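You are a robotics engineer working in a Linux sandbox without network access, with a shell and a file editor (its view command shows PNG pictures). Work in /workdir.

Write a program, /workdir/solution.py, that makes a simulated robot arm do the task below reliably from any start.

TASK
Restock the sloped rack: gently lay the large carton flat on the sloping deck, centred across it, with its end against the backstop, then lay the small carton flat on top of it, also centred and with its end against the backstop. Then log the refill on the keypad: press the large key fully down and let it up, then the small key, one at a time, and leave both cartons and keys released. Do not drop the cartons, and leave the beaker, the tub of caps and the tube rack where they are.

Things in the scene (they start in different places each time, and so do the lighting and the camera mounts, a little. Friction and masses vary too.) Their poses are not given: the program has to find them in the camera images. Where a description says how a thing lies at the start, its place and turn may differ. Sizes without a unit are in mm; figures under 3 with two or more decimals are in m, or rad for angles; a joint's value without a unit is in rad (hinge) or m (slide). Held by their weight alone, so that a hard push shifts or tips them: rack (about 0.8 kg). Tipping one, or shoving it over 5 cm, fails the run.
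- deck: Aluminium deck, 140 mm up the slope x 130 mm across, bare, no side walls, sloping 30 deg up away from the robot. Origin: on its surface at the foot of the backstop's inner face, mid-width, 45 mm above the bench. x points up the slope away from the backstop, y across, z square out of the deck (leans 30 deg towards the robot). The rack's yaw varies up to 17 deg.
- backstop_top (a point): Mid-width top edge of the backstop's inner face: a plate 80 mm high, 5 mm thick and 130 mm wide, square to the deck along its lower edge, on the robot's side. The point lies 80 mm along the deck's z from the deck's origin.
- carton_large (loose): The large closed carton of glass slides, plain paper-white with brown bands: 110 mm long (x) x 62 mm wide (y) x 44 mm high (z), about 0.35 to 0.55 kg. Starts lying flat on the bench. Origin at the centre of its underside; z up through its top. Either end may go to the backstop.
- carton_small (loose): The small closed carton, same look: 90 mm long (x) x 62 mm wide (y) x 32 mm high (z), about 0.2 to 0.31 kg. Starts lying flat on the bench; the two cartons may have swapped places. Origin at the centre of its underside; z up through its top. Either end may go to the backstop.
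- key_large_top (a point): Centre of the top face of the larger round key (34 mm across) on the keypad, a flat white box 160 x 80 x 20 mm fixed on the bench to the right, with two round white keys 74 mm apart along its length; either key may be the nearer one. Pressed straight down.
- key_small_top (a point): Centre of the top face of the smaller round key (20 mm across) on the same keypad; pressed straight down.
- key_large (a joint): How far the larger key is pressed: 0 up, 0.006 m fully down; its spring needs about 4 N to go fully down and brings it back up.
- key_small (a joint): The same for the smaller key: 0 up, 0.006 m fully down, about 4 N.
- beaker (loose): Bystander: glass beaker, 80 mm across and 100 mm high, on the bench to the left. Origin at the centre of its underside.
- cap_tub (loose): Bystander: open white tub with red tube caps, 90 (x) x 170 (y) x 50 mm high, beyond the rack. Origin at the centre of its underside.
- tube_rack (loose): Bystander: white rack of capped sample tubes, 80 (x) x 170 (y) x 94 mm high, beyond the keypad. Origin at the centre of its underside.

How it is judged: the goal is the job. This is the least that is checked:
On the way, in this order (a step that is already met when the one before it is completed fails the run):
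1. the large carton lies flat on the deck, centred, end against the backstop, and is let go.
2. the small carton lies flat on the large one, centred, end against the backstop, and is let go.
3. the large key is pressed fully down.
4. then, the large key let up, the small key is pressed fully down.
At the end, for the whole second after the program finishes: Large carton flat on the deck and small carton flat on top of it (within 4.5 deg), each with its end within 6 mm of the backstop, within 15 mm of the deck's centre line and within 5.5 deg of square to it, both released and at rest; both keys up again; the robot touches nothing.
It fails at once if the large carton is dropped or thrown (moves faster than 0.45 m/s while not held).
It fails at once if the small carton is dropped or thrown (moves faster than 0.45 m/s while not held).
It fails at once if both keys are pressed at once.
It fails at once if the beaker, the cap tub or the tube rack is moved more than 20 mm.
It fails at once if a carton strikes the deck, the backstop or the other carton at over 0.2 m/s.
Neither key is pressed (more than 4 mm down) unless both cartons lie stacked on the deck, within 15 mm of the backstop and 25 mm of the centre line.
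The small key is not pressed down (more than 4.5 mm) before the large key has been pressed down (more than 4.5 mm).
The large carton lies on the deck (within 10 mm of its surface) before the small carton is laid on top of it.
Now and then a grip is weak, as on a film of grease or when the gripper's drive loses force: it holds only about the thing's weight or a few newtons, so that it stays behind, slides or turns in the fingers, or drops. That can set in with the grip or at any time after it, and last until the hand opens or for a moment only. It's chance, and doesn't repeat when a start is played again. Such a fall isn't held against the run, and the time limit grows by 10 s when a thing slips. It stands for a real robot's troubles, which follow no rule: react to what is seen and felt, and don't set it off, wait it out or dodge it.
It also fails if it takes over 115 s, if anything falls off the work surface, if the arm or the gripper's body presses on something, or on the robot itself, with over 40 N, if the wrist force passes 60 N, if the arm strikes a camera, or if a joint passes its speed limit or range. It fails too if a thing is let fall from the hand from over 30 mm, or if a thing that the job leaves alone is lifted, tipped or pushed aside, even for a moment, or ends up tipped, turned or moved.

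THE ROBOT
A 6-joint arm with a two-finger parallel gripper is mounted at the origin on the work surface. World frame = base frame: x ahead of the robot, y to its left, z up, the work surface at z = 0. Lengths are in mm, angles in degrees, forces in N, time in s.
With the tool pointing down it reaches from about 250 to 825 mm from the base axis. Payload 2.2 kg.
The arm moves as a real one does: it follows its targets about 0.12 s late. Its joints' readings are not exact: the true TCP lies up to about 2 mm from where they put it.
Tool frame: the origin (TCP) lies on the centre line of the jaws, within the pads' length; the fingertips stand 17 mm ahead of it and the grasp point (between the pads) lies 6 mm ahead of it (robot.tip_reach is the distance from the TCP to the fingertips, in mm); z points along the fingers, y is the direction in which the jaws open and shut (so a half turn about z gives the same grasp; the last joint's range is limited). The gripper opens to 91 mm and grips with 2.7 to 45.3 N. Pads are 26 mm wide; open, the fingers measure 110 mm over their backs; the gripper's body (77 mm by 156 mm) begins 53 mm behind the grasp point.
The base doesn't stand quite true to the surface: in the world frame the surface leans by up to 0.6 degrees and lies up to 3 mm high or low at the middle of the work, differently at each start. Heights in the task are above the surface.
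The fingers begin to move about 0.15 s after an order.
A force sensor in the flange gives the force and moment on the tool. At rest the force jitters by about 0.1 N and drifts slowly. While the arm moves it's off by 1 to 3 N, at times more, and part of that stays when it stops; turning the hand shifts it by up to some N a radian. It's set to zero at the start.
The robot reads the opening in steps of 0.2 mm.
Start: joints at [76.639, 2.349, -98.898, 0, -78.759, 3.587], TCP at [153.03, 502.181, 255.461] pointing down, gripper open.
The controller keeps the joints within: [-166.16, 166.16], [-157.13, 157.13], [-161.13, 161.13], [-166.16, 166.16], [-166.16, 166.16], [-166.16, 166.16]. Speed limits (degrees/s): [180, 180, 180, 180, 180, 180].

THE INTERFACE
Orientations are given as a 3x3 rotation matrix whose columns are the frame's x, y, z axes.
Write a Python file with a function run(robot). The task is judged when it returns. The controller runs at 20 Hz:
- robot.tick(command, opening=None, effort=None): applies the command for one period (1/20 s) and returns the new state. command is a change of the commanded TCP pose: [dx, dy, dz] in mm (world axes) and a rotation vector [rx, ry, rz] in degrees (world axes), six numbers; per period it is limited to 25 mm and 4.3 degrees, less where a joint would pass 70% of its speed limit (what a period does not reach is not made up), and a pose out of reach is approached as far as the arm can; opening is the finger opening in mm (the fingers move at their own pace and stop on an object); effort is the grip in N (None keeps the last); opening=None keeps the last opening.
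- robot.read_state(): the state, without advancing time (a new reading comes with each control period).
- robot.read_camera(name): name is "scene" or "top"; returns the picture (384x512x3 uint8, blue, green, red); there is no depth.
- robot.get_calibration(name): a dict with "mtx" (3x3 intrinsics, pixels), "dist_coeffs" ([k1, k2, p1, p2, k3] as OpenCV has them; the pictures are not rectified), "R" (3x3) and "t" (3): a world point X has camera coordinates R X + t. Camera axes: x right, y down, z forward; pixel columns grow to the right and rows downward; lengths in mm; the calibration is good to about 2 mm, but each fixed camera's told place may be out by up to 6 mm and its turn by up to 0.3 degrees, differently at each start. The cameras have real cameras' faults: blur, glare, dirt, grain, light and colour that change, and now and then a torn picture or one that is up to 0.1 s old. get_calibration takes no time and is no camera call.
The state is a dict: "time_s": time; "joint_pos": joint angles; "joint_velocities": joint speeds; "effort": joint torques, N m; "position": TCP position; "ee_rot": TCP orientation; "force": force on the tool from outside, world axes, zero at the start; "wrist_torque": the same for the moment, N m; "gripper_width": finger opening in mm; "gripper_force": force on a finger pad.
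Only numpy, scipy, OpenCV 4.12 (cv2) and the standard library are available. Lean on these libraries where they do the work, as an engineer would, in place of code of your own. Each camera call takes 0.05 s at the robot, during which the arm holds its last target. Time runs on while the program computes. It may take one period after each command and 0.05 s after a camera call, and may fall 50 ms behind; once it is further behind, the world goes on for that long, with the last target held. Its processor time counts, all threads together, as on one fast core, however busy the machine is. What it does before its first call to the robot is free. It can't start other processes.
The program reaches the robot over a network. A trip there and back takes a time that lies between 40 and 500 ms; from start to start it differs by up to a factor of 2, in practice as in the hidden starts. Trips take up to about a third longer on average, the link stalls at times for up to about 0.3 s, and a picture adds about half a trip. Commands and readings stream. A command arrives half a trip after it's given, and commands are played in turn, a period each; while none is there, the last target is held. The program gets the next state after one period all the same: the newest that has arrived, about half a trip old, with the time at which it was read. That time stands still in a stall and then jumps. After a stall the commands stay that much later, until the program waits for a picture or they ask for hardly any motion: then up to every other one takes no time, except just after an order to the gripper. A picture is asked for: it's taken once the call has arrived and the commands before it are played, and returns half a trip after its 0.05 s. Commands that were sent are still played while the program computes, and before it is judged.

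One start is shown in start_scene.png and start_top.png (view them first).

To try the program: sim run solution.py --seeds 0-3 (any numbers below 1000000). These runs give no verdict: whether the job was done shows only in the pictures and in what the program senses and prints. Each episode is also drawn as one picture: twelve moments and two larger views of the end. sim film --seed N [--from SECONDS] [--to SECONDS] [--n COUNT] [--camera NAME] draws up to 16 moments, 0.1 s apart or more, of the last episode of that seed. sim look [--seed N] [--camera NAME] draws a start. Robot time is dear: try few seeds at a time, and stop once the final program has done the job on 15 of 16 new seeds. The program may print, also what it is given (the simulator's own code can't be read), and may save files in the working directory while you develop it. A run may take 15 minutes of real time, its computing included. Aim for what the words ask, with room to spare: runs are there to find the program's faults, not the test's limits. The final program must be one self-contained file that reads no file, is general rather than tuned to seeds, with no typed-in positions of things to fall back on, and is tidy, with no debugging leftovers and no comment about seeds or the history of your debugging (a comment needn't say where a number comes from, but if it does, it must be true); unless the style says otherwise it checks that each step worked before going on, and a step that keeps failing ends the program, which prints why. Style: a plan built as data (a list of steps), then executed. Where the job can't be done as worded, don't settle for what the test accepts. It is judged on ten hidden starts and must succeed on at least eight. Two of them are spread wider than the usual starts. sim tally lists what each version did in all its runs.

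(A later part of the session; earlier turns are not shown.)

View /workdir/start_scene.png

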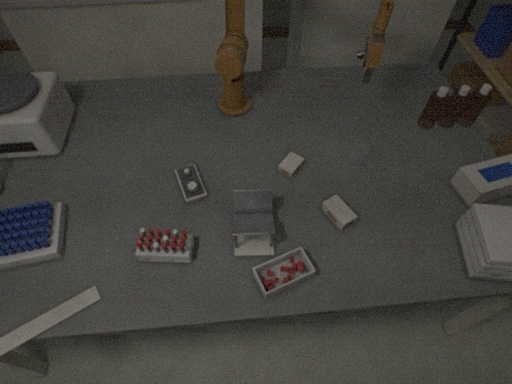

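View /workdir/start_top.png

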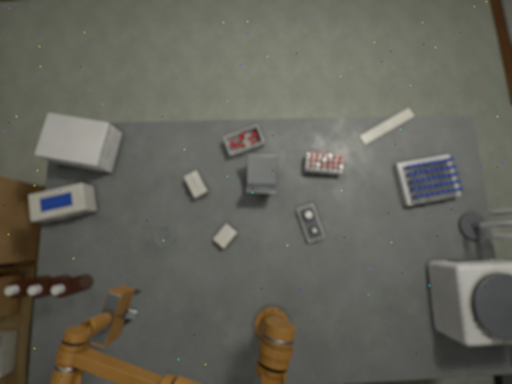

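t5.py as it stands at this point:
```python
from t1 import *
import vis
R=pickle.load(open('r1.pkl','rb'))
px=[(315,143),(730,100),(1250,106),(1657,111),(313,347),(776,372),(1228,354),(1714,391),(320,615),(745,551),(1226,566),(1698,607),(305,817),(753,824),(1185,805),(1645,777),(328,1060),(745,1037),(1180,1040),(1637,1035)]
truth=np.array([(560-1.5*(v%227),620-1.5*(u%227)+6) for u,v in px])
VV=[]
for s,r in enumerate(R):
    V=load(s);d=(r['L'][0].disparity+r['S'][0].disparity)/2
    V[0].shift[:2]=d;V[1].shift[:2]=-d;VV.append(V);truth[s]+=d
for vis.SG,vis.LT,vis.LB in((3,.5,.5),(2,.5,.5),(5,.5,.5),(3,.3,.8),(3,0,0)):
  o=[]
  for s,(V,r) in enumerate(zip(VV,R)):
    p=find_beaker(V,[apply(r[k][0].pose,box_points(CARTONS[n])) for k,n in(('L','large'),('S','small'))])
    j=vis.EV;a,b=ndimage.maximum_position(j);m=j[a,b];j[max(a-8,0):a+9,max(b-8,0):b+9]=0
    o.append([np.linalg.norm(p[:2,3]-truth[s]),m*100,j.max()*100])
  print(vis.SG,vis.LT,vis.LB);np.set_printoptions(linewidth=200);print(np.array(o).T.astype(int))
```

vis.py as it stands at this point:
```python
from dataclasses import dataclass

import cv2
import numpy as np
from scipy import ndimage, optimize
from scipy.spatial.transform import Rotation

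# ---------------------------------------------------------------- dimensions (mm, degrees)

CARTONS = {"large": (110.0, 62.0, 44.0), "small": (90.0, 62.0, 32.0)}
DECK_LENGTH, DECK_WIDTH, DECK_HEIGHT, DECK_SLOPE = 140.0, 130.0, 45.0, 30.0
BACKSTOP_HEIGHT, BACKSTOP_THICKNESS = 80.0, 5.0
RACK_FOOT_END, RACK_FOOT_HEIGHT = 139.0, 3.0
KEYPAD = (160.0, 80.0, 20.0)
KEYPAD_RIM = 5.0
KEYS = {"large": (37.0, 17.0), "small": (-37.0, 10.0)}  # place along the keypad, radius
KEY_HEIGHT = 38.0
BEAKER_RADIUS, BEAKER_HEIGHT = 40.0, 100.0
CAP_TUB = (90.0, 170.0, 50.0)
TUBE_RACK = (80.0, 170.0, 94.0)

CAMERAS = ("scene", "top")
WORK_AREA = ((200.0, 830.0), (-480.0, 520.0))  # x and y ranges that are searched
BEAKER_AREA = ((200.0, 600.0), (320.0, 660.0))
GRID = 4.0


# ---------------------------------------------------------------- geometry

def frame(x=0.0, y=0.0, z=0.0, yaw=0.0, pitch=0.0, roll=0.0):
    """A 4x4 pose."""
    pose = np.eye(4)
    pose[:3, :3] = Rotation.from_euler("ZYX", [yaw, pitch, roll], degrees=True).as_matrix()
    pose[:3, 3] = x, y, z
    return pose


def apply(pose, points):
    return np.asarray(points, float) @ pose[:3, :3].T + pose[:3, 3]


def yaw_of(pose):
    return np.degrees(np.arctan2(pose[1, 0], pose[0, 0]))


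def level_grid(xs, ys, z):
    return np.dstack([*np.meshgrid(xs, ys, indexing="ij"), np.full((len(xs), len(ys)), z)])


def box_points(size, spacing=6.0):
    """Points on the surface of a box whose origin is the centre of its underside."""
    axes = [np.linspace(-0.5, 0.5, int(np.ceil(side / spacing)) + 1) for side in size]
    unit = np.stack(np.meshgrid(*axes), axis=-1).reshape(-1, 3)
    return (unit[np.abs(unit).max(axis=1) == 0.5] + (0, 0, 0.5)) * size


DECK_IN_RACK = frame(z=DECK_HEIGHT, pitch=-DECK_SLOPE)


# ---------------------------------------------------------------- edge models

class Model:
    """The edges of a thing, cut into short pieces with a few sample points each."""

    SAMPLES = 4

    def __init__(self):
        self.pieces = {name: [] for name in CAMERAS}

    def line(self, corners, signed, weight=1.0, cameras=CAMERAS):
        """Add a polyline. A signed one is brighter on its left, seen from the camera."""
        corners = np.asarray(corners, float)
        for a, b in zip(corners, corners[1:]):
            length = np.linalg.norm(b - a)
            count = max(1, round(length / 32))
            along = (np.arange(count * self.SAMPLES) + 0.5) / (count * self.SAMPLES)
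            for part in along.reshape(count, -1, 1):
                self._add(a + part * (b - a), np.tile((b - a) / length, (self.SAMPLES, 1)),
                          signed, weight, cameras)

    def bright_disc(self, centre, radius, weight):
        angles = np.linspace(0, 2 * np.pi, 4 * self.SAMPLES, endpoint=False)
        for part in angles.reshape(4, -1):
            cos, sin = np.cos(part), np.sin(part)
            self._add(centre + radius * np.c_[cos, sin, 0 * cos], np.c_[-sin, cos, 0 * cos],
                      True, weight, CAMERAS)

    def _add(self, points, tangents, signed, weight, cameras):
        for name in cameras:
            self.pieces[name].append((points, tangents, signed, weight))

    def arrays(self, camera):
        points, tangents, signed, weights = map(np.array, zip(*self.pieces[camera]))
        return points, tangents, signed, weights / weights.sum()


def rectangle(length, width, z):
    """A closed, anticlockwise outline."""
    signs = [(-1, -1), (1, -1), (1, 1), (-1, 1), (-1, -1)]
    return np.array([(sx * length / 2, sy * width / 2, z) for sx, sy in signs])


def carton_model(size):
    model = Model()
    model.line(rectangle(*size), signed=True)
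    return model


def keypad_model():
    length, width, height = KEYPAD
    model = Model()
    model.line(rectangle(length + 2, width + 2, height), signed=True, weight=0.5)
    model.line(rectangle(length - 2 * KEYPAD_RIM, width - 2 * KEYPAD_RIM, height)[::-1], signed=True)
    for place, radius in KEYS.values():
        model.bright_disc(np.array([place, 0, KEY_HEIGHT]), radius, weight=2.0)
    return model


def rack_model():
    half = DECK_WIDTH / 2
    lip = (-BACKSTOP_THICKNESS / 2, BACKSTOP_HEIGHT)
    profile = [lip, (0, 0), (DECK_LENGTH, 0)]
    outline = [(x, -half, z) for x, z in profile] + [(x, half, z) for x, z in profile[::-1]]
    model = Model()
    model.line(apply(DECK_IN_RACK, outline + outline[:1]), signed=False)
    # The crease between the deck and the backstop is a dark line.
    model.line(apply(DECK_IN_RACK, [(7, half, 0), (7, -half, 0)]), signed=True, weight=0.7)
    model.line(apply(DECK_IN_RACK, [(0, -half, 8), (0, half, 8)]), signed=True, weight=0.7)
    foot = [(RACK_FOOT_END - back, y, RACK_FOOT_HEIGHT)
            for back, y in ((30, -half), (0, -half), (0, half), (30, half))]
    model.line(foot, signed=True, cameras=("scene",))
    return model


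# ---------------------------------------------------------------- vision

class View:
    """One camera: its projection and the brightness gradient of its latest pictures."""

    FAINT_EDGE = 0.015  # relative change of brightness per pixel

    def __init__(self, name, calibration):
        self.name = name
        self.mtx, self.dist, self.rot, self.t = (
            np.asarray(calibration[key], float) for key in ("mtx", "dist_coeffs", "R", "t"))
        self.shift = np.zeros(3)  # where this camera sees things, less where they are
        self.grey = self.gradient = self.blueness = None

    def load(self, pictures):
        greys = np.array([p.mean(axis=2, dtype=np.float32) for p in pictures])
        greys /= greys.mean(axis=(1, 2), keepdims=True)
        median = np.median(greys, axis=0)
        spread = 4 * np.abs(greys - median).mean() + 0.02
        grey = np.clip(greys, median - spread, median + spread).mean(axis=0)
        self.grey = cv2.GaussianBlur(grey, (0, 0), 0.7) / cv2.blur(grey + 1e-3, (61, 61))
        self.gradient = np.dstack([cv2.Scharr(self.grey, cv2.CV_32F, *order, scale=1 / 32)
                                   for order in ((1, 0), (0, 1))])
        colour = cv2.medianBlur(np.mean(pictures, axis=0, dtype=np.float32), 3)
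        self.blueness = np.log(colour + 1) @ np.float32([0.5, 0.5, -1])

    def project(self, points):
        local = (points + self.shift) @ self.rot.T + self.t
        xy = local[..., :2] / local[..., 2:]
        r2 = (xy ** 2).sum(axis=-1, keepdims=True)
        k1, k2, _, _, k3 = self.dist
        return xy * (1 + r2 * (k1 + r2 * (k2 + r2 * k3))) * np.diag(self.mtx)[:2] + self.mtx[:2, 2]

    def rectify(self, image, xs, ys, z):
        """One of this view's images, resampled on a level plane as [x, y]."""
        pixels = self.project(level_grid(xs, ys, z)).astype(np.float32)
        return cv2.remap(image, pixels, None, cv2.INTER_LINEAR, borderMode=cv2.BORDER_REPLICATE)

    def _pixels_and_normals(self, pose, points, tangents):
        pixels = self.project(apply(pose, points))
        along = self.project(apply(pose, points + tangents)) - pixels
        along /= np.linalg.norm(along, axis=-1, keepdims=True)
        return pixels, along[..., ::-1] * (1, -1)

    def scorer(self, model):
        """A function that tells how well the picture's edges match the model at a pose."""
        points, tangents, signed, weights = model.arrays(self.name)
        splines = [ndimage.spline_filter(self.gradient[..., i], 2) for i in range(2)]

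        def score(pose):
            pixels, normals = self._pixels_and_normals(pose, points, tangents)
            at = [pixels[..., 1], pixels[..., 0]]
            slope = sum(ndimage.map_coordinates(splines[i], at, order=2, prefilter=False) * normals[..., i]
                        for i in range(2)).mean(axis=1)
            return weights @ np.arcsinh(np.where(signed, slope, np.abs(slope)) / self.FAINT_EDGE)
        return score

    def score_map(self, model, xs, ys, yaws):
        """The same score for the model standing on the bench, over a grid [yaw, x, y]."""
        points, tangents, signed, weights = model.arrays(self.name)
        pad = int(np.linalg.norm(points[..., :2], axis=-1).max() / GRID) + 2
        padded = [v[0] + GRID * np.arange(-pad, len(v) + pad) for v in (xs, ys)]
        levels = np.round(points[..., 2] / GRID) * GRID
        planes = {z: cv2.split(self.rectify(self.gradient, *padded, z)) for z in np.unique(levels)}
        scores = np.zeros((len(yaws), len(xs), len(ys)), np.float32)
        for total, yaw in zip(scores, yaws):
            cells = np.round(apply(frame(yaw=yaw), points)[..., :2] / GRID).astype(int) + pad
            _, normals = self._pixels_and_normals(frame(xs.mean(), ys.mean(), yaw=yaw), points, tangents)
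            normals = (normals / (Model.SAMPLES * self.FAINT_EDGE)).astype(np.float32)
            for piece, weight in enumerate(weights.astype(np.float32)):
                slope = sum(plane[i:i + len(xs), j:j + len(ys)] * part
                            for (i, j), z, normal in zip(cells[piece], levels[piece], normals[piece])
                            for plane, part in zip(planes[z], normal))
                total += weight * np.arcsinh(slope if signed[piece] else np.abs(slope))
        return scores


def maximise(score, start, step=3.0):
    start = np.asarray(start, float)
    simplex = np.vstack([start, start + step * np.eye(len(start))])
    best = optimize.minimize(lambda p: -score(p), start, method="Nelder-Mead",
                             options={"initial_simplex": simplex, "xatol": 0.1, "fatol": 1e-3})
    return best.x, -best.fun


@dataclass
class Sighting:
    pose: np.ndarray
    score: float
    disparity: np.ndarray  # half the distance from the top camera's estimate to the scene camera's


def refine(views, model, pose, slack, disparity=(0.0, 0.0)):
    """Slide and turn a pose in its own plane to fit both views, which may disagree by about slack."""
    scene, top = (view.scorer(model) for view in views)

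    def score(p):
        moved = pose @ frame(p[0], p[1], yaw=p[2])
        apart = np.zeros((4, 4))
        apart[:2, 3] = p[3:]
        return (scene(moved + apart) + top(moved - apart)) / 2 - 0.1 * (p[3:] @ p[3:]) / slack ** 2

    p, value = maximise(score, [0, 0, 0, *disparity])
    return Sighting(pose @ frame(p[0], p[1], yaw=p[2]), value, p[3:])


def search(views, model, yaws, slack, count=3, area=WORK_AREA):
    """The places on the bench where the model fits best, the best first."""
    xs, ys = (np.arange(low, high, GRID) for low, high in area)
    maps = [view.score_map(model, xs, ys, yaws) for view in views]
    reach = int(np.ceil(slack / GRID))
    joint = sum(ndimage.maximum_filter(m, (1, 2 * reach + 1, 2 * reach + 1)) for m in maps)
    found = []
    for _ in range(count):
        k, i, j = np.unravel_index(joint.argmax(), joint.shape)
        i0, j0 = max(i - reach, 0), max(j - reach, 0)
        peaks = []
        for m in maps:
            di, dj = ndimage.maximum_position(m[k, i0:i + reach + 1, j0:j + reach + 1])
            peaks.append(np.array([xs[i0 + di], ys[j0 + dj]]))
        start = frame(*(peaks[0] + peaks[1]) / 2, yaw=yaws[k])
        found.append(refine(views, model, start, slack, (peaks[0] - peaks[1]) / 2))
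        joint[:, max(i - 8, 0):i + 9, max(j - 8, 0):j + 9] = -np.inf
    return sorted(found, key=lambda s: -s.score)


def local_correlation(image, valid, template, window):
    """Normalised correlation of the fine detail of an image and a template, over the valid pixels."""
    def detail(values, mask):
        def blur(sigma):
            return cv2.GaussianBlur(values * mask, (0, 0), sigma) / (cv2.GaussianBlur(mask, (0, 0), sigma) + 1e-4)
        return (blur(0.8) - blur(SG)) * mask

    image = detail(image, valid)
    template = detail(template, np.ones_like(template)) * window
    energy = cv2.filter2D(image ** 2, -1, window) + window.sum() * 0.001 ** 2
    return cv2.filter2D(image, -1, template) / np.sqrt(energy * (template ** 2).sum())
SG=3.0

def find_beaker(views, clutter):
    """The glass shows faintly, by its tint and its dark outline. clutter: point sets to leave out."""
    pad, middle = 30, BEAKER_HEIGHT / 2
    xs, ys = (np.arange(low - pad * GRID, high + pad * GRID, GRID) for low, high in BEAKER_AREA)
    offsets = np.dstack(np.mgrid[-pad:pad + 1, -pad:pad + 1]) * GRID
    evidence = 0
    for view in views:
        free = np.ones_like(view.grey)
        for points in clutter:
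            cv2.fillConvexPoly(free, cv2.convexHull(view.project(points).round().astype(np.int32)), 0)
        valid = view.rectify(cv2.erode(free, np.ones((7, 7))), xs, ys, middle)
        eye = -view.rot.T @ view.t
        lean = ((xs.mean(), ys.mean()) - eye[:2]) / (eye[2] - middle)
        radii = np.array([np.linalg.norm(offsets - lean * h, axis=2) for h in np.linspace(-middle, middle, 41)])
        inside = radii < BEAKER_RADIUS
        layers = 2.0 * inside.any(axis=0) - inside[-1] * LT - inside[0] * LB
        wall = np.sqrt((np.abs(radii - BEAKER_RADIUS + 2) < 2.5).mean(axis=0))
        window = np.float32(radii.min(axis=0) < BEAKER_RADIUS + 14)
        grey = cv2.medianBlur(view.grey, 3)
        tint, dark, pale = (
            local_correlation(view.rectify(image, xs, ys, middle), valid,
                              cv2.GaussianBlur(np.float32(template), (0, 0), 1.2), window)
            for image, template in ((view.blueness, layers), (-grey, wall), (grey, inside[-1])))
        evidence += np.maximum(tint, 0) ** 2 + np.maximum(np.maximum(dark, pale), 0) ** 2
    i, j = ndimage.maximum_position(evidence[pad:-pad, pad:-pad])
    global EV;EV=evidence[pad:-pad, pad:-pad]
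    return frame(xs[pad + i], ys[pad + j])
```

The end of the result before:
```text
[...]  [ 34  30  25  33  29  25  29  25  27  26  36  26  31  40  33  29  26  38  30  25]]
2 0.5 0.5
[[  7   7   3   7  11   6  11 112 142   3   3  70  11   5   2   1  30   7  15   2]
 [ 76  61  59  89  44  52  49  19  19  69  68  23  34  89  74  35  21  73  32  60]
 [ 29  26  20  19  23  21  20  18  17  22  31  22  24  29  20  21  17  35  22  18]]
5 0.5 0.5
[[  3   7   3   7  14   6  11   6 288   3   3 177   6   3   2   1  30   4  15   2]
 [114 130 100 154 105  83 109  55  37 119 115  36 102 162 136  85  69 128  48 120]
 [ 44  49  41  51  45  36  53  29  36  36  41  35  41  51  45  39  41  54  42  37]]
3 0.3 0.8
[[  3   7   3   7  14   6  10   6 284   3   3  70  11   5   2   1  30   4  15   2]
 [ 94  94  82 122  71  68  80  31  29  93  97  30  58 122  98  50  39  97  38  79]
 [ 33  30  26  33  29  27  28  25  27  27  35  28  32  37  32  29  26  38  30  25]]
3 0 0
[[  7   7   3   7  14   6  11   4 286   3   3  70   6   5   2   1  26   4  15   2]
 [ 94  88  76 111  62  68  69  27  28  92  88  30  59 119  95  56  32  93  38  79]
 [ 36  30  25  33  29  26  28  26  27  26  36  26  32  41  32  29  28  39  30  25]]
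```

```bash
cd /workdir; sed -i 's/- inside\[-1\] \* LT - inside\[0\] \* LB/- 0.5 * inside[-1] - 0.5 * inside[0]/; s/(grey, inside\[-1\])))/(grey, inside[-1]*(1-LT*inside[0]))))/; s/np.ones((7, 7))/np.ones((LB, LB))/' vis.py
sed -i 's/in((3,.5,.5).*/in((4,.5,7),(4,.8,7),(4,1,7),(4,.8,9),(5,.6,9),(5,.6,11)):/' t5.py; python3 t5.py
```

```text
4 0.5 7
[[  3   7   3   7  14   6  11   6  13   3   3  13   6   5   2   1  30   4  91   2]
 [108 118  93 143  94  78 104  44  36 109 110  31  96 146 126  86  64 115  52 119]
 [ 38  35  40  45  35  33  36  27  36  29  38  30  33  47  39  30  34  48  44  32]]
4 0.8 7
[[  3   7   3   7  14   6  11   6  15   3   3  13   6   5   2   1  30   4  91   2]
 [108 118  93 143  95  78 104  44  43 109 110  35 102 146 125  92  67 115  55 129]
 [ 34  38  42  45  35  32  33  27  36  28  38  30  33  47  39  30  34  48  38  32]]
4 1 7
[[  3   7   3   7  15   6  11   6  17   3   3  12  11   5   2   1  30   4  91   2]
 [108 118  93 143  94  78 103  44  47 109 110  37 104 146 123  93  67 115  53 134]
 [ 32  38  40  45  35  32  32  27  38  27  39  30  33  47  39  30  34  48  36  32]]
4 0.8 9
[[  3   7   3   7  14   6  11   6  15   3   3  12   6   5   2   1  30   4  91   2]
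 [108 118  93 143  95  78 104  44  43 109 110  35 102 146 125  92  67 115  55 129]
 [ 34  40  42  45  35  32  33  29  36  28  38  33  33  47  39  30  34  48  38  32]]
5 0.6 9
[[  3   7   3   7  14   6  11   6  15   3   3  47   6   3   2   1  30   4  91   2]
 [114 130 100 154 108  84 114  55  49 119 115  39 120 162 142 105  82 128  57 141]
 [ 40  46  47  51  40  37  47  35  38  33  41  38  34  51  42  36  39  54  44  37]]
5 0.6 11
[[  3   7   3   7  14   6  11   6  15   3   3  47   6   3   2   1  30   4  91   2]
 [114 130 100 154 108  84 114  54  49 119 115  43 120 162 142 105  82 128  57 141]
 [ 40  47  47  51  40  37  47  37  39  33  41  37  34  51  41  36  39  54  44  37]]
```

```bash
cd /workdir; python3 - <<'E'
s=open('vis.py').read()
s=s.replace("blur(SG)","blur(4.0)").replace("SG=3.0\n","\n").replace("np.ones((LB, LB))","np.ones((7, 7))").replace("(grey, inside[-1]*(1-LT*inside[0]))","(grey, mouth)")
s=s.replace("        wall = np.sqrt","        mouth = inside[-1] * (1 - 0.8 * inside[0])\n        wall = np.sqrt")
s=s.replace('''"""The glass shows faintly, by its tint and its dark outline. clutter: point sets to leave out."""''','''"""The likely poses of the beaker, which shows only faintly: by its tint, dark wall or pale mouth.

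    clutter holds the points of other things, to be left out of the pictures.
    """''')
s=s[:s.index("    i, j = ndimage.maximum_position(evidence")]+'''    evidence = evidence[pad:-pad, pad:-pad]
    peaks = (evidence == ndimage.maximum_filter(evidence, 17)) & (evidence > 0.85 * evidence.max())
    return [frame(xs[pad + i], ys[pad + j]) for i, j in np.argwhere(peaks)]


def find_cap_holders(views):
    """The poses of the tube rack (the right-hand patch of red caps) and the cap tub (the left-hand one)."""
    scene = views[0]
    xs, ys = (np.arange(low, high, GRID) for low, high in CAPS_AREA)
    blueness = scene.rectify(cv2.GaussianBlur(scene.blueness, (0, 0), 1.0), xs, ys, TUBE_RACK[2] - 10)
    red = blueness < np.median(blueness) - 0.35
    labels, count = ndimage.label(ndimage.binary_dilation(red, iterations=3))
    patches = [np.argwhere(red & (labels == k + 1)) * GRID + (xs[0], ys[0]) for k in range(count)]
    if count < 2:
        raise StepFailed("the tube rack and the cap tub are not both in sight")
    tubes, caps = sorted(sorted(patches, key=len)[-2:], key=lambda patch: patch[:, 1].mean())
    centre, (first, second), angle = cv2.minAreaRect(np.float32(tubes))
    area = [(middle - 100, middle + 80) for middle in caps.mean(axis=0)]
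    tub = search(views, tub_model(), np.arange(-90, 90, 5), slack=3, count=1, area=area)[0]
    return frame(*centre, yaw=angle if first < second else angle + 90), tub.pose
'''
s=s.replace("GRID = 4.0\n",'''CAPS_AREA = ((540.0, 960.0), (-560.0, 320.0))
GRID = 4.0


class StepFailed(Exception):
    """A step did not have its effect; the message says why."""
''')
s=s.replace("def keypad_model():",'''def racked_carton_model(size):
    """On the rack the upper end faces the scene camera, and from above the deck may outshine the carton."""
    top, bottom = rectangle(*size), rectangle(*size[:2], 0)
    model = Model()
    model.line(top, signed=False, cameras=("top",))
    model.line([bottom[2], top[2], top[3], top[0], top[1], bottom[1]], signed=True, cameras=("scene",))
    for outline in (top, bottom):
        model.line(outline[1:3], signed=False, cameras=("scene",))
    return model


def tub_model():
    length, width, height = CAP_TUB
    model = Model()
    model.line(rectangle(length + 4, width + 4, height), signed=True)
    model.line(rectangle(length - 12, width - 12, height)[::-1], signed=True)
    return model


def keypad_model():''')
s=s.replace("from dataclasses import dataclass\n","from collections import Counter, deque\nfrom dataclasses import dataclass\nfrom itertools import product\nfrom typing import Callable\n")
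s='''"""Restock the sloped rack with two cartons, then log the refill on the keypad.

Things are found by fitting models of their edges to both cameras' pictures. The deck, the
backstop and the keys are then met by touch. PLAN, at the end of the file, lists the steps.
"""
'''+s
open('vis.py','w').write(s)
E
cat > arm.py <<'E'


# ---------------------------------------------------------------- arm

PERIOD = 0.05
REACTION_TIME = 0.6  # from giving a command until its effect is read back
MAX_TURN_SPEED = 70.0
FIRM_GRIP, LEAST_GRIP = 35.0, 3.0
UP, DOWN, BACK = np.array([(0.0, 0.0, 1.0), (0.0, 0.0, -1.0), (-1.0, 0.0, 0.0)])


class Arm:
    """Moves the hand. A hand pose lies between the fingertips, with its z back along the fingers."""

    def __init__(self, robot):
        self.robot = robot
        self.state = robot.read_state()
        self.target = self.pose
        self.forces = deque(maxlen=6)
        self.held_width = None

    @property
    def pose(self):
        rot = np.asarray(self.state["ee_rot"])
        pose = frame(*(self.state["position"] + self.robot.tip_reach * rot[:, 2]))
        pose[:3, :3] = rot * (1, -1, -1)
        return pose

    def force(self, readings=6):
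        """The mean of the latest force readings, in the hand's axes."""
        return np.mean(list(self.forces)[-readings:], axis=0)

    def tick(self, target=None, **gripper):
        target = self.target if target is None else target
        turn = Rotation.from_matrix(target[:3, :3] @ self.target[:3, :3].T).as_rotvec(degrees=True)
        self.state = self.robot.tick([*(target[:3, 3] - self.target[:3, 3]), *turn], **gripper)
        self.target = target
        self.forces.append(self.state["force"] @ self.pose[:3, :3])
        if self.held_width and self.state["gripper_width"] < self.held_width - 5:
            self.held_width = None
            raise StepFailed("the carton slipped out of the fingers")

    def wait(self, seconds, until=lambda: False):
        """Hold the target for at most so long; tell whether the condition came true."""
        for _ in range(round(seconds / PERIOD)):
            self.tick()
            if until():
                return True
        return False

    def move(self, goal, speed=400.0, ramp=0.4, until=lambda: False):
        """Go straight to a pose, easing in and out; tell whether the condition cut the move short."""
        start, end = (np.r_[pose[:3, 3], Rotation.from_matrix(pose[:3, :3]).as_euler("ZYX", degrees=True)]
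                      for pose in (self.target, goal))
        way = end - start
        cruise = max(np.linalg.norm(way[:3]) / speed, np.linalg.norm(way[3:]) / MAX_TURN_SPEED, PERIOD)
        pace = np.convolve(np.ones(int(np.ceil(cruise / PERIOD))), np.ones(max(1, round(ramp / PERIOD))))
        for share in np.cumsum(pace) / pace.sum():
            self.tick(frame(*(start + share * way)))
            if until():
                return True
        return False

    def settle(self, tolerance=1.0):
        """Wait for the hand to arrive, making up any motion that the controller left out."""
        goal = self.target

        def arrived():
            error = np.linalg.inv(goal) @ self.pose
            turn = np.degrees(Rotation.from_matrix(error[:3, :3]).magnitude())
            return np.linalg.norm(error[:3, 3]) < tolerance and turn < 0.4 * tolerance

        for _ in range(3):
            if self.wait(2.0, until=arrived):
                return
            self.target = self.pose
            self.move(goal, speed=100)
            tolerance += 0.5
        raise StepFailed("the arm does not reach its goal")

    def probe(self, direction, distance, speed, until):
        """Creep along a direction in the hand's axes; return the pose where the condition came true, or None."""
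        step = frame(*(direction * speed * PERIOD))
        for _ in range(round(distance / (speed * PERIOD))):
            if until():
                return self.pose
            self.tick(self.target @ step)
        return self.pose if self.wait(REACTION_TIME, until) else None

    def pushed_up(self, newtons, baseline):
        """The condition that something pushes the hand back along its fingers."""
        return lambda: (self.force(2) - baseline)[2] > newtons

    def grip(self, width):
        self.tick(opening=0.0, effort=FIRM_GRIP)
        self.wait(2.0, until=lambda: self.state["gripper_width"] < width + 1)
        self.wait(0.25)
        if abs(self.state["gripper_width"] - width) > 3:
            raise StepFailed(f"the fingers closed to {self.state['gripper_width']:.0f} mm, not {width:.0f} mm")
        self.held_width = width

    def set_opening(self, opening):
        self.held_width = None
        self.tick(opening=opening)
        if not self.wait(2.5, until=lambda: abs(self.state["gripper_width"] - opening) < 4):
            raise StepFailed("the fingers are blocked")
E
cat > job.py <<'E'


# ---------------------------------------------------------------- room for the hand

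PAD_HALF_WIDTH, FINGER_THICKNESS = 13.0, 10.0
BODY_START = 64.0  # behind the fingertips
BODY_BOXES = (((-27.0, -78.0), (27.0, 78.0)),  # the housing
              ((-55.0, -22.0), (0.0, 22.0)))  # the camera on its side
TIP_HEIGHT = {"large": 20.0, "small": 11.0}  # of the fingertips above a held carton's underside
GRIP_OFFSET = 2.0  # up the slope from the carton's middle, so that it hangs nearly balanced when tilted
OPENINGS = (88.0, 82.0, 77.0)
AMPLE_ROOM, LEAST_ROOM = 14.0, 6.0


@dataclass
class Grasp:
    hand: np.ndarray
    offset: float  # of the hand from the carton's middle, along the hand's x
    opening: float
    room: float


def gap_to_boxes(points, boxes):
    """The least distance from the points to boxes given by their low and high corners."""
    return min(np.linalg.norm(points - np.clip(points, low, high), axis=1).min(initial=np.inf)
               for low, high in boxes)


def hand_room(hand, opening, obstacles):
    """The least gap between the obstacles and the hand, as it comes in along its fingers."""
    half = opening / 2 + FINGER_THICKNESS
    boxes = [((-PAD_HALF_WIDTH, -half, 0), (PAD_HALF_WIDTH, half, np.inf))]
    boxes += [((*low, BODY_START), (*high, np.inf)) for low, high in BODY_BOXES]
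    return gap_to_boxes(apply(np.linalg.inv(hand), obstacles), boxes)


def wrist_allows(hand):
    return abs(yaw_of(hand) - np.degrees(np.arctan2(hand[1, 3], hand[0, 3]))) < 145


def best_grasp(name, carton, obstacles, holds=((0, 0), (-7, 0), (7, 0))):
    """The grasp across the carton with most room and least turning. holds: (shift along it, lean) pairs."""
    rated = []
    for flip, (shift, lean), opening in product((0, 180), holds, OPENINGS):
        offset = GRIP_OFFSET + shift
        hand = carton @ frame(yaw=flip) @ frame(offset, 0, TIP_HEIGHT[name], pitch=lean)
        if wrist_allows(hand):
            room = hand_room(hand, opening, obstacles)
            cost = 0.3 * abs(shift) - 0.3 * opening + 0.01 * abs(yaw_of(hand) - 20)
            rated.append((cost - min(room, AMPLE_ROOM) - 5 * min(room, LEAST_ROOM),
                          Grasp(hand, offset, opening, room)))
    return min(rated, key=lambda pair: pair[0])[1]


def rack_points(rack):
    deck = apply(frame(DECK_LENGTH / 2, 0, -5), box_points((DECK_LENGTH, DECK_WIDTH, 5)))
    backstop = apply(frame(-BACKSTOP_THICKNESS / 2),
                     box_points((BACKSTOP_THICKNESS, DECK_WIDTH, BACKSTOP_HEIGHT)))
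    foot = apply(frame(RACK_FOOT_END / 2 - 10), box_points((RACK_FOOT_END + 20, DECK_WIDTH, 30)))
    return apply(rack, np.vstack([apply(DECK_IN_RACK, np.vstack([deck, backstop])), foot]))


def beaker_points(beaker):
    radius = BEAKER_RADIUS + 5  # its place is less certain than the other things'
    angles, z = np.meshgrid(np.linspace(0, 2 * np.pi, 48), np.linspace(0, BEAKER_HEIGHT, 18))
    return apply(beaker, np.dstack([radius * np.cos(angles), radius * np.sin(angles), z]).reshape(-1, 3))


# ---------------------------------------------------------------- the job

TRAVEL_HEIGHT = 190.0  # of the fingertips: above the stocked rack
STACK_BASE = {"large": 0.0, "small": CARTONS["large"][2]}  # of a carton's underside above the deck
LEAST_WEIGHT = {"large": 2.5, "small": 1.2}
CARTON_YAWS = np.arange(0, 180, 7.5)
LEAST_SCORE = {"carton": 2.1, "racked carton": 0.3, "rack": 1.4, "keypad": 1.4}


class Job:
    """The robot and what it knows of the bench."""

    def __init__(self, robot):
        self.robot = robot
        self.arm = Arm(robot)
        self.views = [View(name, robot.get_calibration(name)) for name in CAMERAS]
        self.lookout = self.arm.pose  # the arm starts out of the cameras' way
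        self.rack = self.keypad = None
        self.cartons = {}
        self.bystanders = []
        self.grasp = self.weight = None  # of the carton in the hand
        self.stocked = set()

    def look(self, rounds):
        self.arm.move(self.lookout)
        pictures = {name: [] for name in CAMERAS}
        for name in ("scene",) * rounds + ("top", "scene") * rounds:
            pictures[name].append(self.robot.read_camera(name))
        for view in self.views:
            view.load(pictures[view.name])
        self.arm.tick()
        self.arm.target = self.arm.pose

    def slot(self, name):
        """Where a carton belongs."""
        return self.rack @ DECK_IN_RACK @ frame(CARTONS[name][0] / 2, 0, STACK_BASE[name])

    def carton_points(self, name):
        return apply(self.cartons[name], box_points(CARTONS[name]))

    def obstacles(self, near, but=None):
        cartons = [self.carton_points(name) for name in CARTONS if name != but]
        points = np.vstack([rack_points(self.rack), *self.bystanders, *cartons])
        return points[np.linalg.norm(points[:, :2] - near[:2, 3], axis=1) < 200]

    def withdraw(self):
        """Back the empty hand out along its fingers, then up to the travel height."""
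        if self.arm.target[2, 3] < TRAVEL_HEIGHT:
            self.arm.move(self.arm.target @ frame(z=30), speed=80, ramp=0.2)
            self.arm.move(backed_off(self.arm.target), ramp=0.25)


def backed_off(hand, height=TRAVEL_HEIGHT):
    """The pose back along the fingers at which the fingertips are at the given height."""
    return hand @ frame(z=(height - hand[2, 3]) / hand[2, 2])


def trusted(sighting, kind):
    print('  seen',kind,round(sighting.score,2),sighting.pose[:2,3].round(1),round(yaw_of(sighting.pose),1),sighting.disparity.round(1)) #DEV
    if sighting.score < LEAST_SCORE[kind]:
        raise StepFailed(f"the {kind} is not clearly seen")
    return sighting.pose


def survey(job):
    """Find everything on the bench."""
    job.look(rounds=3)
    pairs = product(*(search(job.views, carton_model(size), CARTON_YAWS, slack=8) for size in CARTONS.values()))
    pair = max(pairs, key=lambda p: (np.linalg.norm((p[0].pose - p[1].pose)[:, 3]) > 55, p[0].score + p[1].score))
    job.cartons = {name: trusted(sighting, "carton") for name, sighting in zip(CARTONS, pair)}
    # The cameras' calibrations disagree a little: from here on they meet halfway.
    disparity = np.mean([sighting.disparity for sighting in pair], axis=0)
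    for view, sign in zip(job.views, (1, -1)):
        view.shift[:2] += sign * disparity
    tube_rack, tub = find_cap_holders(job.views)
    job.rack = trusted(search(job.views, rack_model(), np.arange(-28, 29, 4), slack=3)[0], "rack")
    job.keypad = trusted(search(job.views, keypad_model(), np.arange(0, 360, 6), slack=4)[0], "keypad")
    beakers = find_beaker(job.views, [job.carton_points(name) for name in CARTONS])
    job.bystanders = [apply(tube_rack, box_points(TUBE_RACK)), apply(tub, box_points(CAP_TUB)),
                      *map(beaker_points, beakers)]


def take_hold(job, name, grasp):
    """Come down around the carton and grip it; return the force reading of the empty hand."""
    arm = job.arm
    arm.tick(opening=grasp.opening)
    arm.move(backed_off(grasp.hand))
    arm.move(grasp.hand @ frame(z=45), speed=250, ramp=0.3)
    arm.settle(tolerance=2.5)
    blocked = arm.pushed_up(8.0, arm.force())
    if arm.move(grasp.hand, speed=60 if grasp.room > AMPLE_ROOM else 20, ramp=0.3, until=blocked) \
            or arm.wait(REACTION_TIME + 0.2, until=blocked):
        arm.move(arm.pose @ frame(z=5), ramp=0)
        raise StepFailed("the hand met something on its way down")
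    empty = arm.force()
    arm.grip(CARTONS[name][1])
    return empty


def make_room(job, name):
    """If something crowds the carton, take it by one end and shift it to where its middle can be gripped."""
    carton, (length, width, height) = job.cartons[name], CARTONS[name]
    obstacles = job.obstacles(carton, but=name)
    if name in job.stocked or best_grasp(name, carton, obstacles).room >= LEAST_ROOM:
        return
    holds = [(side * (length / 2 - inset), side * lean)
             for side, inset, lean in product((-1, 1), (15, 30), (0, 15, 30))]
    grasp = best_grasp(name, carton, obstacles, holds)
    outline = [((-length / 2, -width / 2, 0), (length / 2, width / 2, height + 5))]

    def room_at(shift):
        return min(hand_room(shift @ grasp.hand, grasp.opening, obstacles),
                   gap_to_boxes(apply(np.linalg.inv(shift @ carton), obstacles), outline))

    needed = min(room_at(frame()), AMPLE_ROOM) - 1
    for distance, angle in product((30, 50, 80), np.radians(np.arange(0, 360, 30))):
        path = [frame(d * np.cos(angle), d * np.sin(angle)) for d in np.arange(10, distance + 1, 10)]
        if needed > 0 and all(room_at(shift) > needed for shift in path) \
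                and best_grasp(name, path[-1] @ carton, obstacles).room > AMPLE_ROOM:
            break
    else:
        raise StepFailed("there is no room for the hand around the carton")
    print('  drag',distance,np.degrees(angle),grasp.offset,grasp.room,grasp.hand[2,2]) #DEV
    job.grasp = grasp
    take_hold(job, name, grasp)
    for shift in (frame(z=5), frame(z=5) @ path[-1], path[-1]):
        job.arm.move(shift @ grasp.hand, speed=50, ramp=0.3)
    job.arm.wait(0.3)
    job.arm.set_opening(grasp.opening)
    find_again(job, name)


def pick(job, name):
    """Grip the carton by its middle, lift it a little and feel its weight."""
    if name in job.stocked:
        return
    arm, carton = job.arm, job.cartons[name]
    job.grasp = best_grasp(name, carton, job.obstacles(carton, but=name))
    print('  grasp',job.grasp.offset,job.grasp.opening,round(job.grasp.room,1),round(yaw_of(job.grasp.hand))) #DEV
    empty = take_hold(job, name, job.grasp)
    arm.move(frame(z=12) @ job.grasp.hand, speed=40, ramp=0.2)
    arm.wait(REACTION_TIME + 0.2)
    job.weight = (empty - arm.force())[2] / carton[2, 2]
    print('  weight',round(job.weight,2),arm.state['gripper_force']) #DEV
    if arm.state["gripper_force"] < FIRM_GRIP / 2:
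        raise StepFailed("the grip is weak")
    if job.weight < LEAST_WEIGHT[name]:
        raise StepFailed("the carton did not come up with the hand")


def hand_in_slot(job, name):
    return job.slot(name) @ frame(job.grasp.offset, 0, TIP_HEIGHT[name])


def carry(job, name):
    """Bring the carton over its slot, parallel to the deck. The arm notices if it is lost on the way."""
    if name in job.stocked:
        return
    arm, goal = job.arm, hand_in_slot(job, name)
    above = goal @ frame(35, 0, 70)
    arm.move(frame(z=above[2, 3] - arm.target[2, 3]) @ arm.target, speed=200)
    arm.move(above, speed=280)
    arm.move(goal @ frame(28, 0, 35), speed=100, ramp=0.3)
    arm.settle(tolerance=1.5)
    arm.wait(0.3)


def lay(job, name):
    """Feel for the deck and then the backstop, and let go once the carton rests against both.

    The grip is light, so that a carton that sits askew turns flat as it lands and the rack is not shoved.
    """
    if name in job.stocked:
        return
    arm, goal = job.arm, hand_in_slot(job, name)
    free = arm.force()
    touching, resting = arm.pushed_up(1.5, free), arm.pushed_up(job.weight + 1.0, free)

    def at_backstop():
        along, _, normal = arm.force(2) - free
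        return along > 1.8 + 0.5 * max(normal, 0)  # more than rubbing on the deck accounts for

    arm.tick(effort=1.2 * job.weight + 2)
    arm.move(goal @ frame(14, 0, 8), speed=35, ramp=0.3, until=resting)
    landed = arm.probe(DOWN, 22, 5.0, resting)
    if landed is None:
        raise StepFailed("nothing was felt under the carton")
    print('  landed',(np.linalg.inv(goal)@landed)[:3,3].round(1)) #DEV
    arm.move(goal @ frame(*(np.linalg.inv(goal) @ landed)[:3, 3] * (1, 0, 1) + 3 * UP), ramp=0.1)
    arm.wait(1.2, until=lambda: not touching())
    met = arm.probe(BACK, 45, 5.0, at_backstop)
    if met is None:
        raise StepFailed("the backstop was not felt")
    print('  met',(np.linalg.inv(goal)@met)[:3,3].round(1)) #DEV
    arm.move(arm.target @ frame((np.linalg.inv(arm.target) @ met)[0, 3]), ramp=0.1)
    if arm.probe(DOWN, 15, 3.0, resting) is None:
        raise StepFailed("the carton did not come to rest")
    arm.tick(effort=LEAST_GRIP)
    arm.wait(0.4)
    print('  release',(np.linalg.inv(goal)@arm.pose)[:3,3].round(1),(arm.force(2)-free).round(1)) #DEV
    arm.set_opening(OPENINGS[0])


def find_again(job, name):
    """Look where the carton lies now, on the bench or on the rack, and note whether it is in its slot."""
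    job.withdraw()
    job.look(rounds=2)
    job.stocked.discard(name)
    job.rack = trusted(refine(job.views, rack_model(), job.rack, slack=3), "rack")
    size = CARTONS[name]
    for sighting in search(job.views, carton_model(size), CARTON_YAWS, slack=3, count=5):
        others = job.obstacles(sighting.pose, but=name)
        gap = np.linalg.norm(others[:, :2] - sighting.pose[:2, 3], axis=1).min(initial=np.inf)
        if sighting.score > LEAST_SCORE["carton"] and gap > 20:
            job.cartons[name] = trusted(sighting, "carton")
            return
    slot = job.slot(name)
    fit = max((refine(job.views, racked_carton_model(size), slot @ frame(y=y), slack=2) for y in (-6, 6)),
              key=lambda sighting: sighting.score)
    job.cartons[name] = trusted(fit, "racked carton")
    error = np.linalg.inv(slot) @ fit.pose
    print('  error',error[:2,3].round(1),round(yaw_of(error),1)) #DEV
    if error[0, 3] < 15 and abs(error[1, 3]) < 20 and abs(yaw_of(error)) < 14:
        job.stocked.add(name)


def inspect(job, name):
    if name not in job.stocked:
        find_again(job, name)
    if name not in job.stocked:
        raise StepFailed("the carton is not squarely in its place")


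def recover_carton(job, name):
    """Set the carton back down if it is still held, and find it again."""
    arm = job.arm
    if arm.held_width:
        above = frame(z=12) @ job.grasp.hand
        if np.linalg.norm((arm.target - above)[:2, 3]) > 10:
            for pose in (arm.target, above):
                arm.move(frame(z=TRAVEL_HEIGHT - pose[2, 3]) @ pose, speed=200)
            arm.move(above, speed=120)
        arm.tick(effort=8.0)
        arm.move(job.grasp.hand, speed=25, ramp=0.2)
        arm.wait(0.3)
    arm.set_opening(job.grasp.opening if job.grasp else OPENINGS[0])
    find_again(job, name)


def press(job, key):
    """Press a key with the shut fingertips until it bottoms out, then let it up."""
    arm = job.arm
    top = apply(job.keypad, (KEYS[key][0], 0, KEY_HEIGHT))
    obstacles = job.obstacles(frame(*top))
    hands = filter(wrist_allows, (frame(*top, yaw=yaw) for yaw in range(-120, 121, 15)))
    hand = max(hands, key=lambda h: min(hand_room(h, 0, obstacles), 25) - 0.02 * abs(yaw_of(h) - yaw_of(arm.target)))
    print('  key',round(yaw_of(hand)),round(hand_room(hand,0,obstacles))) #DEV
    arm.tick(opening=0.0, effort=FIRM_GRIP)
    job.withdraw()
    arm.move(backed_off(hand))
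    arm.set_opening(0.0)
    arm.move(hand @ frame(z=10), speed=250)
    arm.settle()
    arm.wait(0.3)
    free = arm.force()
    touching = arm.pushed_up(1.3, free)
    touched = arm.probe(DOWN, 22, 6.0, touching)
    bottomed = None if touched is None else arm.probe(DOWN, 9, 2.5, arm.pushed_up(7.0, free))
    arm.move(hand @ frame(z=15), speed=40, ramp=0.2)
    if bottomed is None:
        raise StepFailed("the key was not felt to bottom out")
    print('  key z',round(touched[2,3],1),round(bottomed[2,3],1)) #DEV
    if touched[2, 3] - bottomed[2, 3] < 2.0:
        raise StepFailed("the fingers met something that does not give like a key")
    if not arm.wait(1.5, until=lambda: not touching()):
        raise StepFailed("the key was not let up")


def recover_key(job, _key):
    job.withdraw()
    job.look(rounds=2)
    job.keypad = trusted(refine(job.views, keypad_model(), job.keypad, slack=4), "keypad")


# ---------------------------------------------------------------- the plan

@dataclass(frozen=True)
class Step:
    """An action that raises StepFailed if it did not work; the plan then recovers and goes back to a step."""
    name: str
    action: Callable
    args: tuple = ()
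    recover: Callable = None
    back_to: str = None  # the step itself unless given


def carton_steps(name):
    titles = {make_room: "make room for", pick: "pick", carry: "carry", lay: "lay", inspect: "inspect"}
    return [Step(f"{title} the {name} carton", action, (name,), recover_carton, f"make room for the {name} carton")
            for action, title in titles.items()]


PLAN = [
    Step("survey the bench", survey),
    *carton_steps("large"),
    *carton_steps("small"),
    Step("press the large key", press, ("large",), recover_key),
    Step("press the small key", press, ("small",), recover_key),
]
MAX_FAILURES = 4  # of any one step


def run(robot):
    job = Job(robot)
    names = [step.name for step in PLAN]
    failures = Counter()
    index, recovering = 0, False
    while index < len(PLAN):
        step = PLAN[index]
        print('>',step.name,'RECOVER'*recovering) #DEV
        try:
            if recovering:
                step.recover(job, *step.args)
                index, recovering = names.index(step.back_to or step.name), False
            else:
                step.action(job, *step.args)
                index += 1
        except StepFailed as reason:
            print(f"Could not {step.name}: {reason}.")
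            failures[step.name] += 1
            if failures[step.name] == MAX_FAILURES:
                print(f"Stopping: that step has failed {MAX_FAILURES} times.")
                return
            recovering = step.recover is not None
    print("The rack is restocked and the refill is logged.")
E
cat > mk.sh <<'E'
cat vis.py arm.py job.py > dbg.py; cat dbg.py rec.py > dev.py; grep -v '#DEV' dbg.py > solution.py
E
sh mk.sh
cat > t6.py <<'E'
import pickle,time,sys
from solution import *
class Fake:
    tip_reach=17
    def __init__(s,n):s.d=pickle.load(open(f'data/s{n}.pkl','rb'));s.s=pickle.load(open('data/s0.pkl','rb'))['s'];s.k=Counter()
    def read_state(s):return s.s
    def tick(s,*a,**k):return s.s
    def get_calibration(s,n):return s.d['cal'][n]
    def read_camera(s,n):s.k[n]+=1;return s.d['im'][n][s.k[n]%len(s.d['im'][n])]
T=[]
for s in range(20):
    j=Job(Fake(s));t=time.process_time();survey(j);t=time.process_time()-t
    g=[best_grasp(n,j.cartons[n],j.obstacles(j.cartons[n],n)) for n in CARTONS]
    print(s,round(t,1),j.rack[:2,3].round(1),round(yaw_of(j.rack),1),[(x.offset,x.opening,round(min(x.room,99)),round(yaw_of(x.hand))) for x in g])
    v=j.views[1];a=np.mean(j.robot.d['im']['top'],0)[110:260,120:380];a=cv2.resize(np.clip(a*110/np.median(a),0,255).astype(np.uint8),None,fx=1.8,fy=1.8,interpolation=2)
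    for P in j.bystanders+[rack_points(j.rack)]+[j.carton_points(n) for n in CARTONS]+[apply(j.keypad@frame(37,0,38),box_points((34,34,1)))]:
        cv2.polylines(a,[cv2.convexHull(((v.project(P)-(119.5,109.5))*1.8).astype(np.int32))],True,(0,255,0))
    T.append(a)
cv2.imwrite('z.png',np.vstack([np.hstack(T[i:i+4]) for i in range(0,20,4)]))
E
export OMP_NUM_THREADS=1 OPENBLAS_NUM_THREADS=1; python3 t6.py
```

View /workdir/z.png

```text
0 1.8 [499.2  38.2] -16.5 [(2.0, 88.0, 45, -46), (2.0, 88.0, 39, 88)]
1 1.8 [592.  -85.4] 15.3 [(2.0, 88.0, 37, 103), (2.0, 88.0, 99, -40)]
2 1.9 [586.6 -79.4] -14.0 [(2.0, 88.0, 78, -14), (2.0, 88.0, 49, -54)]
3 1.8 [550.  -66.1] 3.2 [(2.0, 88.0, 99, 104), (2.0, 88.0, 99, 75)]
4 1.8 [514.5  23.6] -15.0 [(2.0, 88.0, 80, 46), (2.0, 88.0, 95, -55)]
5 1.8 [ 476.  -127.1] -7.3 [(2.0, 88.0, 99, 87), (2.0, 88.0, 78, -47)]
6 1.8 [608.  -29.6] -4.2 [(2.0, 88.0, 63, -68), (2.0, 77.0, 14, -1)]
7 1.8 [581.4 -99.2] -9.4 [(2.0, 88.0, 82, 69), (2.0, 88.0, 30, -51)]
8 1.8 [464.5 -24.8] 9.8 [(2.0, 88.0, 41, 45), (2.0, 88.0, 39, 14)]
9 1.8 [570.4 -52.6] 9.7 [(2.0, 88.0, 14, -21), (2.0, 88.0, 41, 53)]
10 1.8 [ 585.  -155.2] -12.2 [(2.0, 88.0, 68, -8), (2.0, 88.0, 42, -49)]
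11 1.9 [ 453.  -151.8] -16.7 [(2.0, 88.0, 0, 65), (2.0, 88.0, 99, -61)]
12 1.8 [601.   63.4] -11.5 [(2.0, 88.0, 31, 80), (2.0, 88.0, 16, -3)]
13 1.8 [652.8  84.8] -8.2 [(2.0, 88.0, 54, -24), (2.0, 88.0, 43, -16)]
14 1.8 [5.907e+02 4.000e-01] 13.2 [(2.0, 88.0, 80, 109), (2.0, 88.0, 25, 57)]
15 1.8 [559.9 -34.9] -15.2 [(2.0, 88.0, 86, 35), (2.0, 88.0, 61, -10)]
16 1.9 [578.3 -44.3] -5.9 [(2.0, 88.0, 71, 70), (2.0, 88.0, 58, -26)]
17 1.8 [ 496.  -153.1] -4.2 [(2.0, 88.0, 51, 27), (2.0, 88.0, 99, -42)]
18 1.9 [475.7 -44.8] -14.5 [(2.0, 88.0, 63, 82), (2.0, 88.0, 67, 38)]
19 1.9 [526.8  14.4] -14.9 [(2.0, 88.0, 60, 15), (2.0, 88.0, 64, 12)]
```

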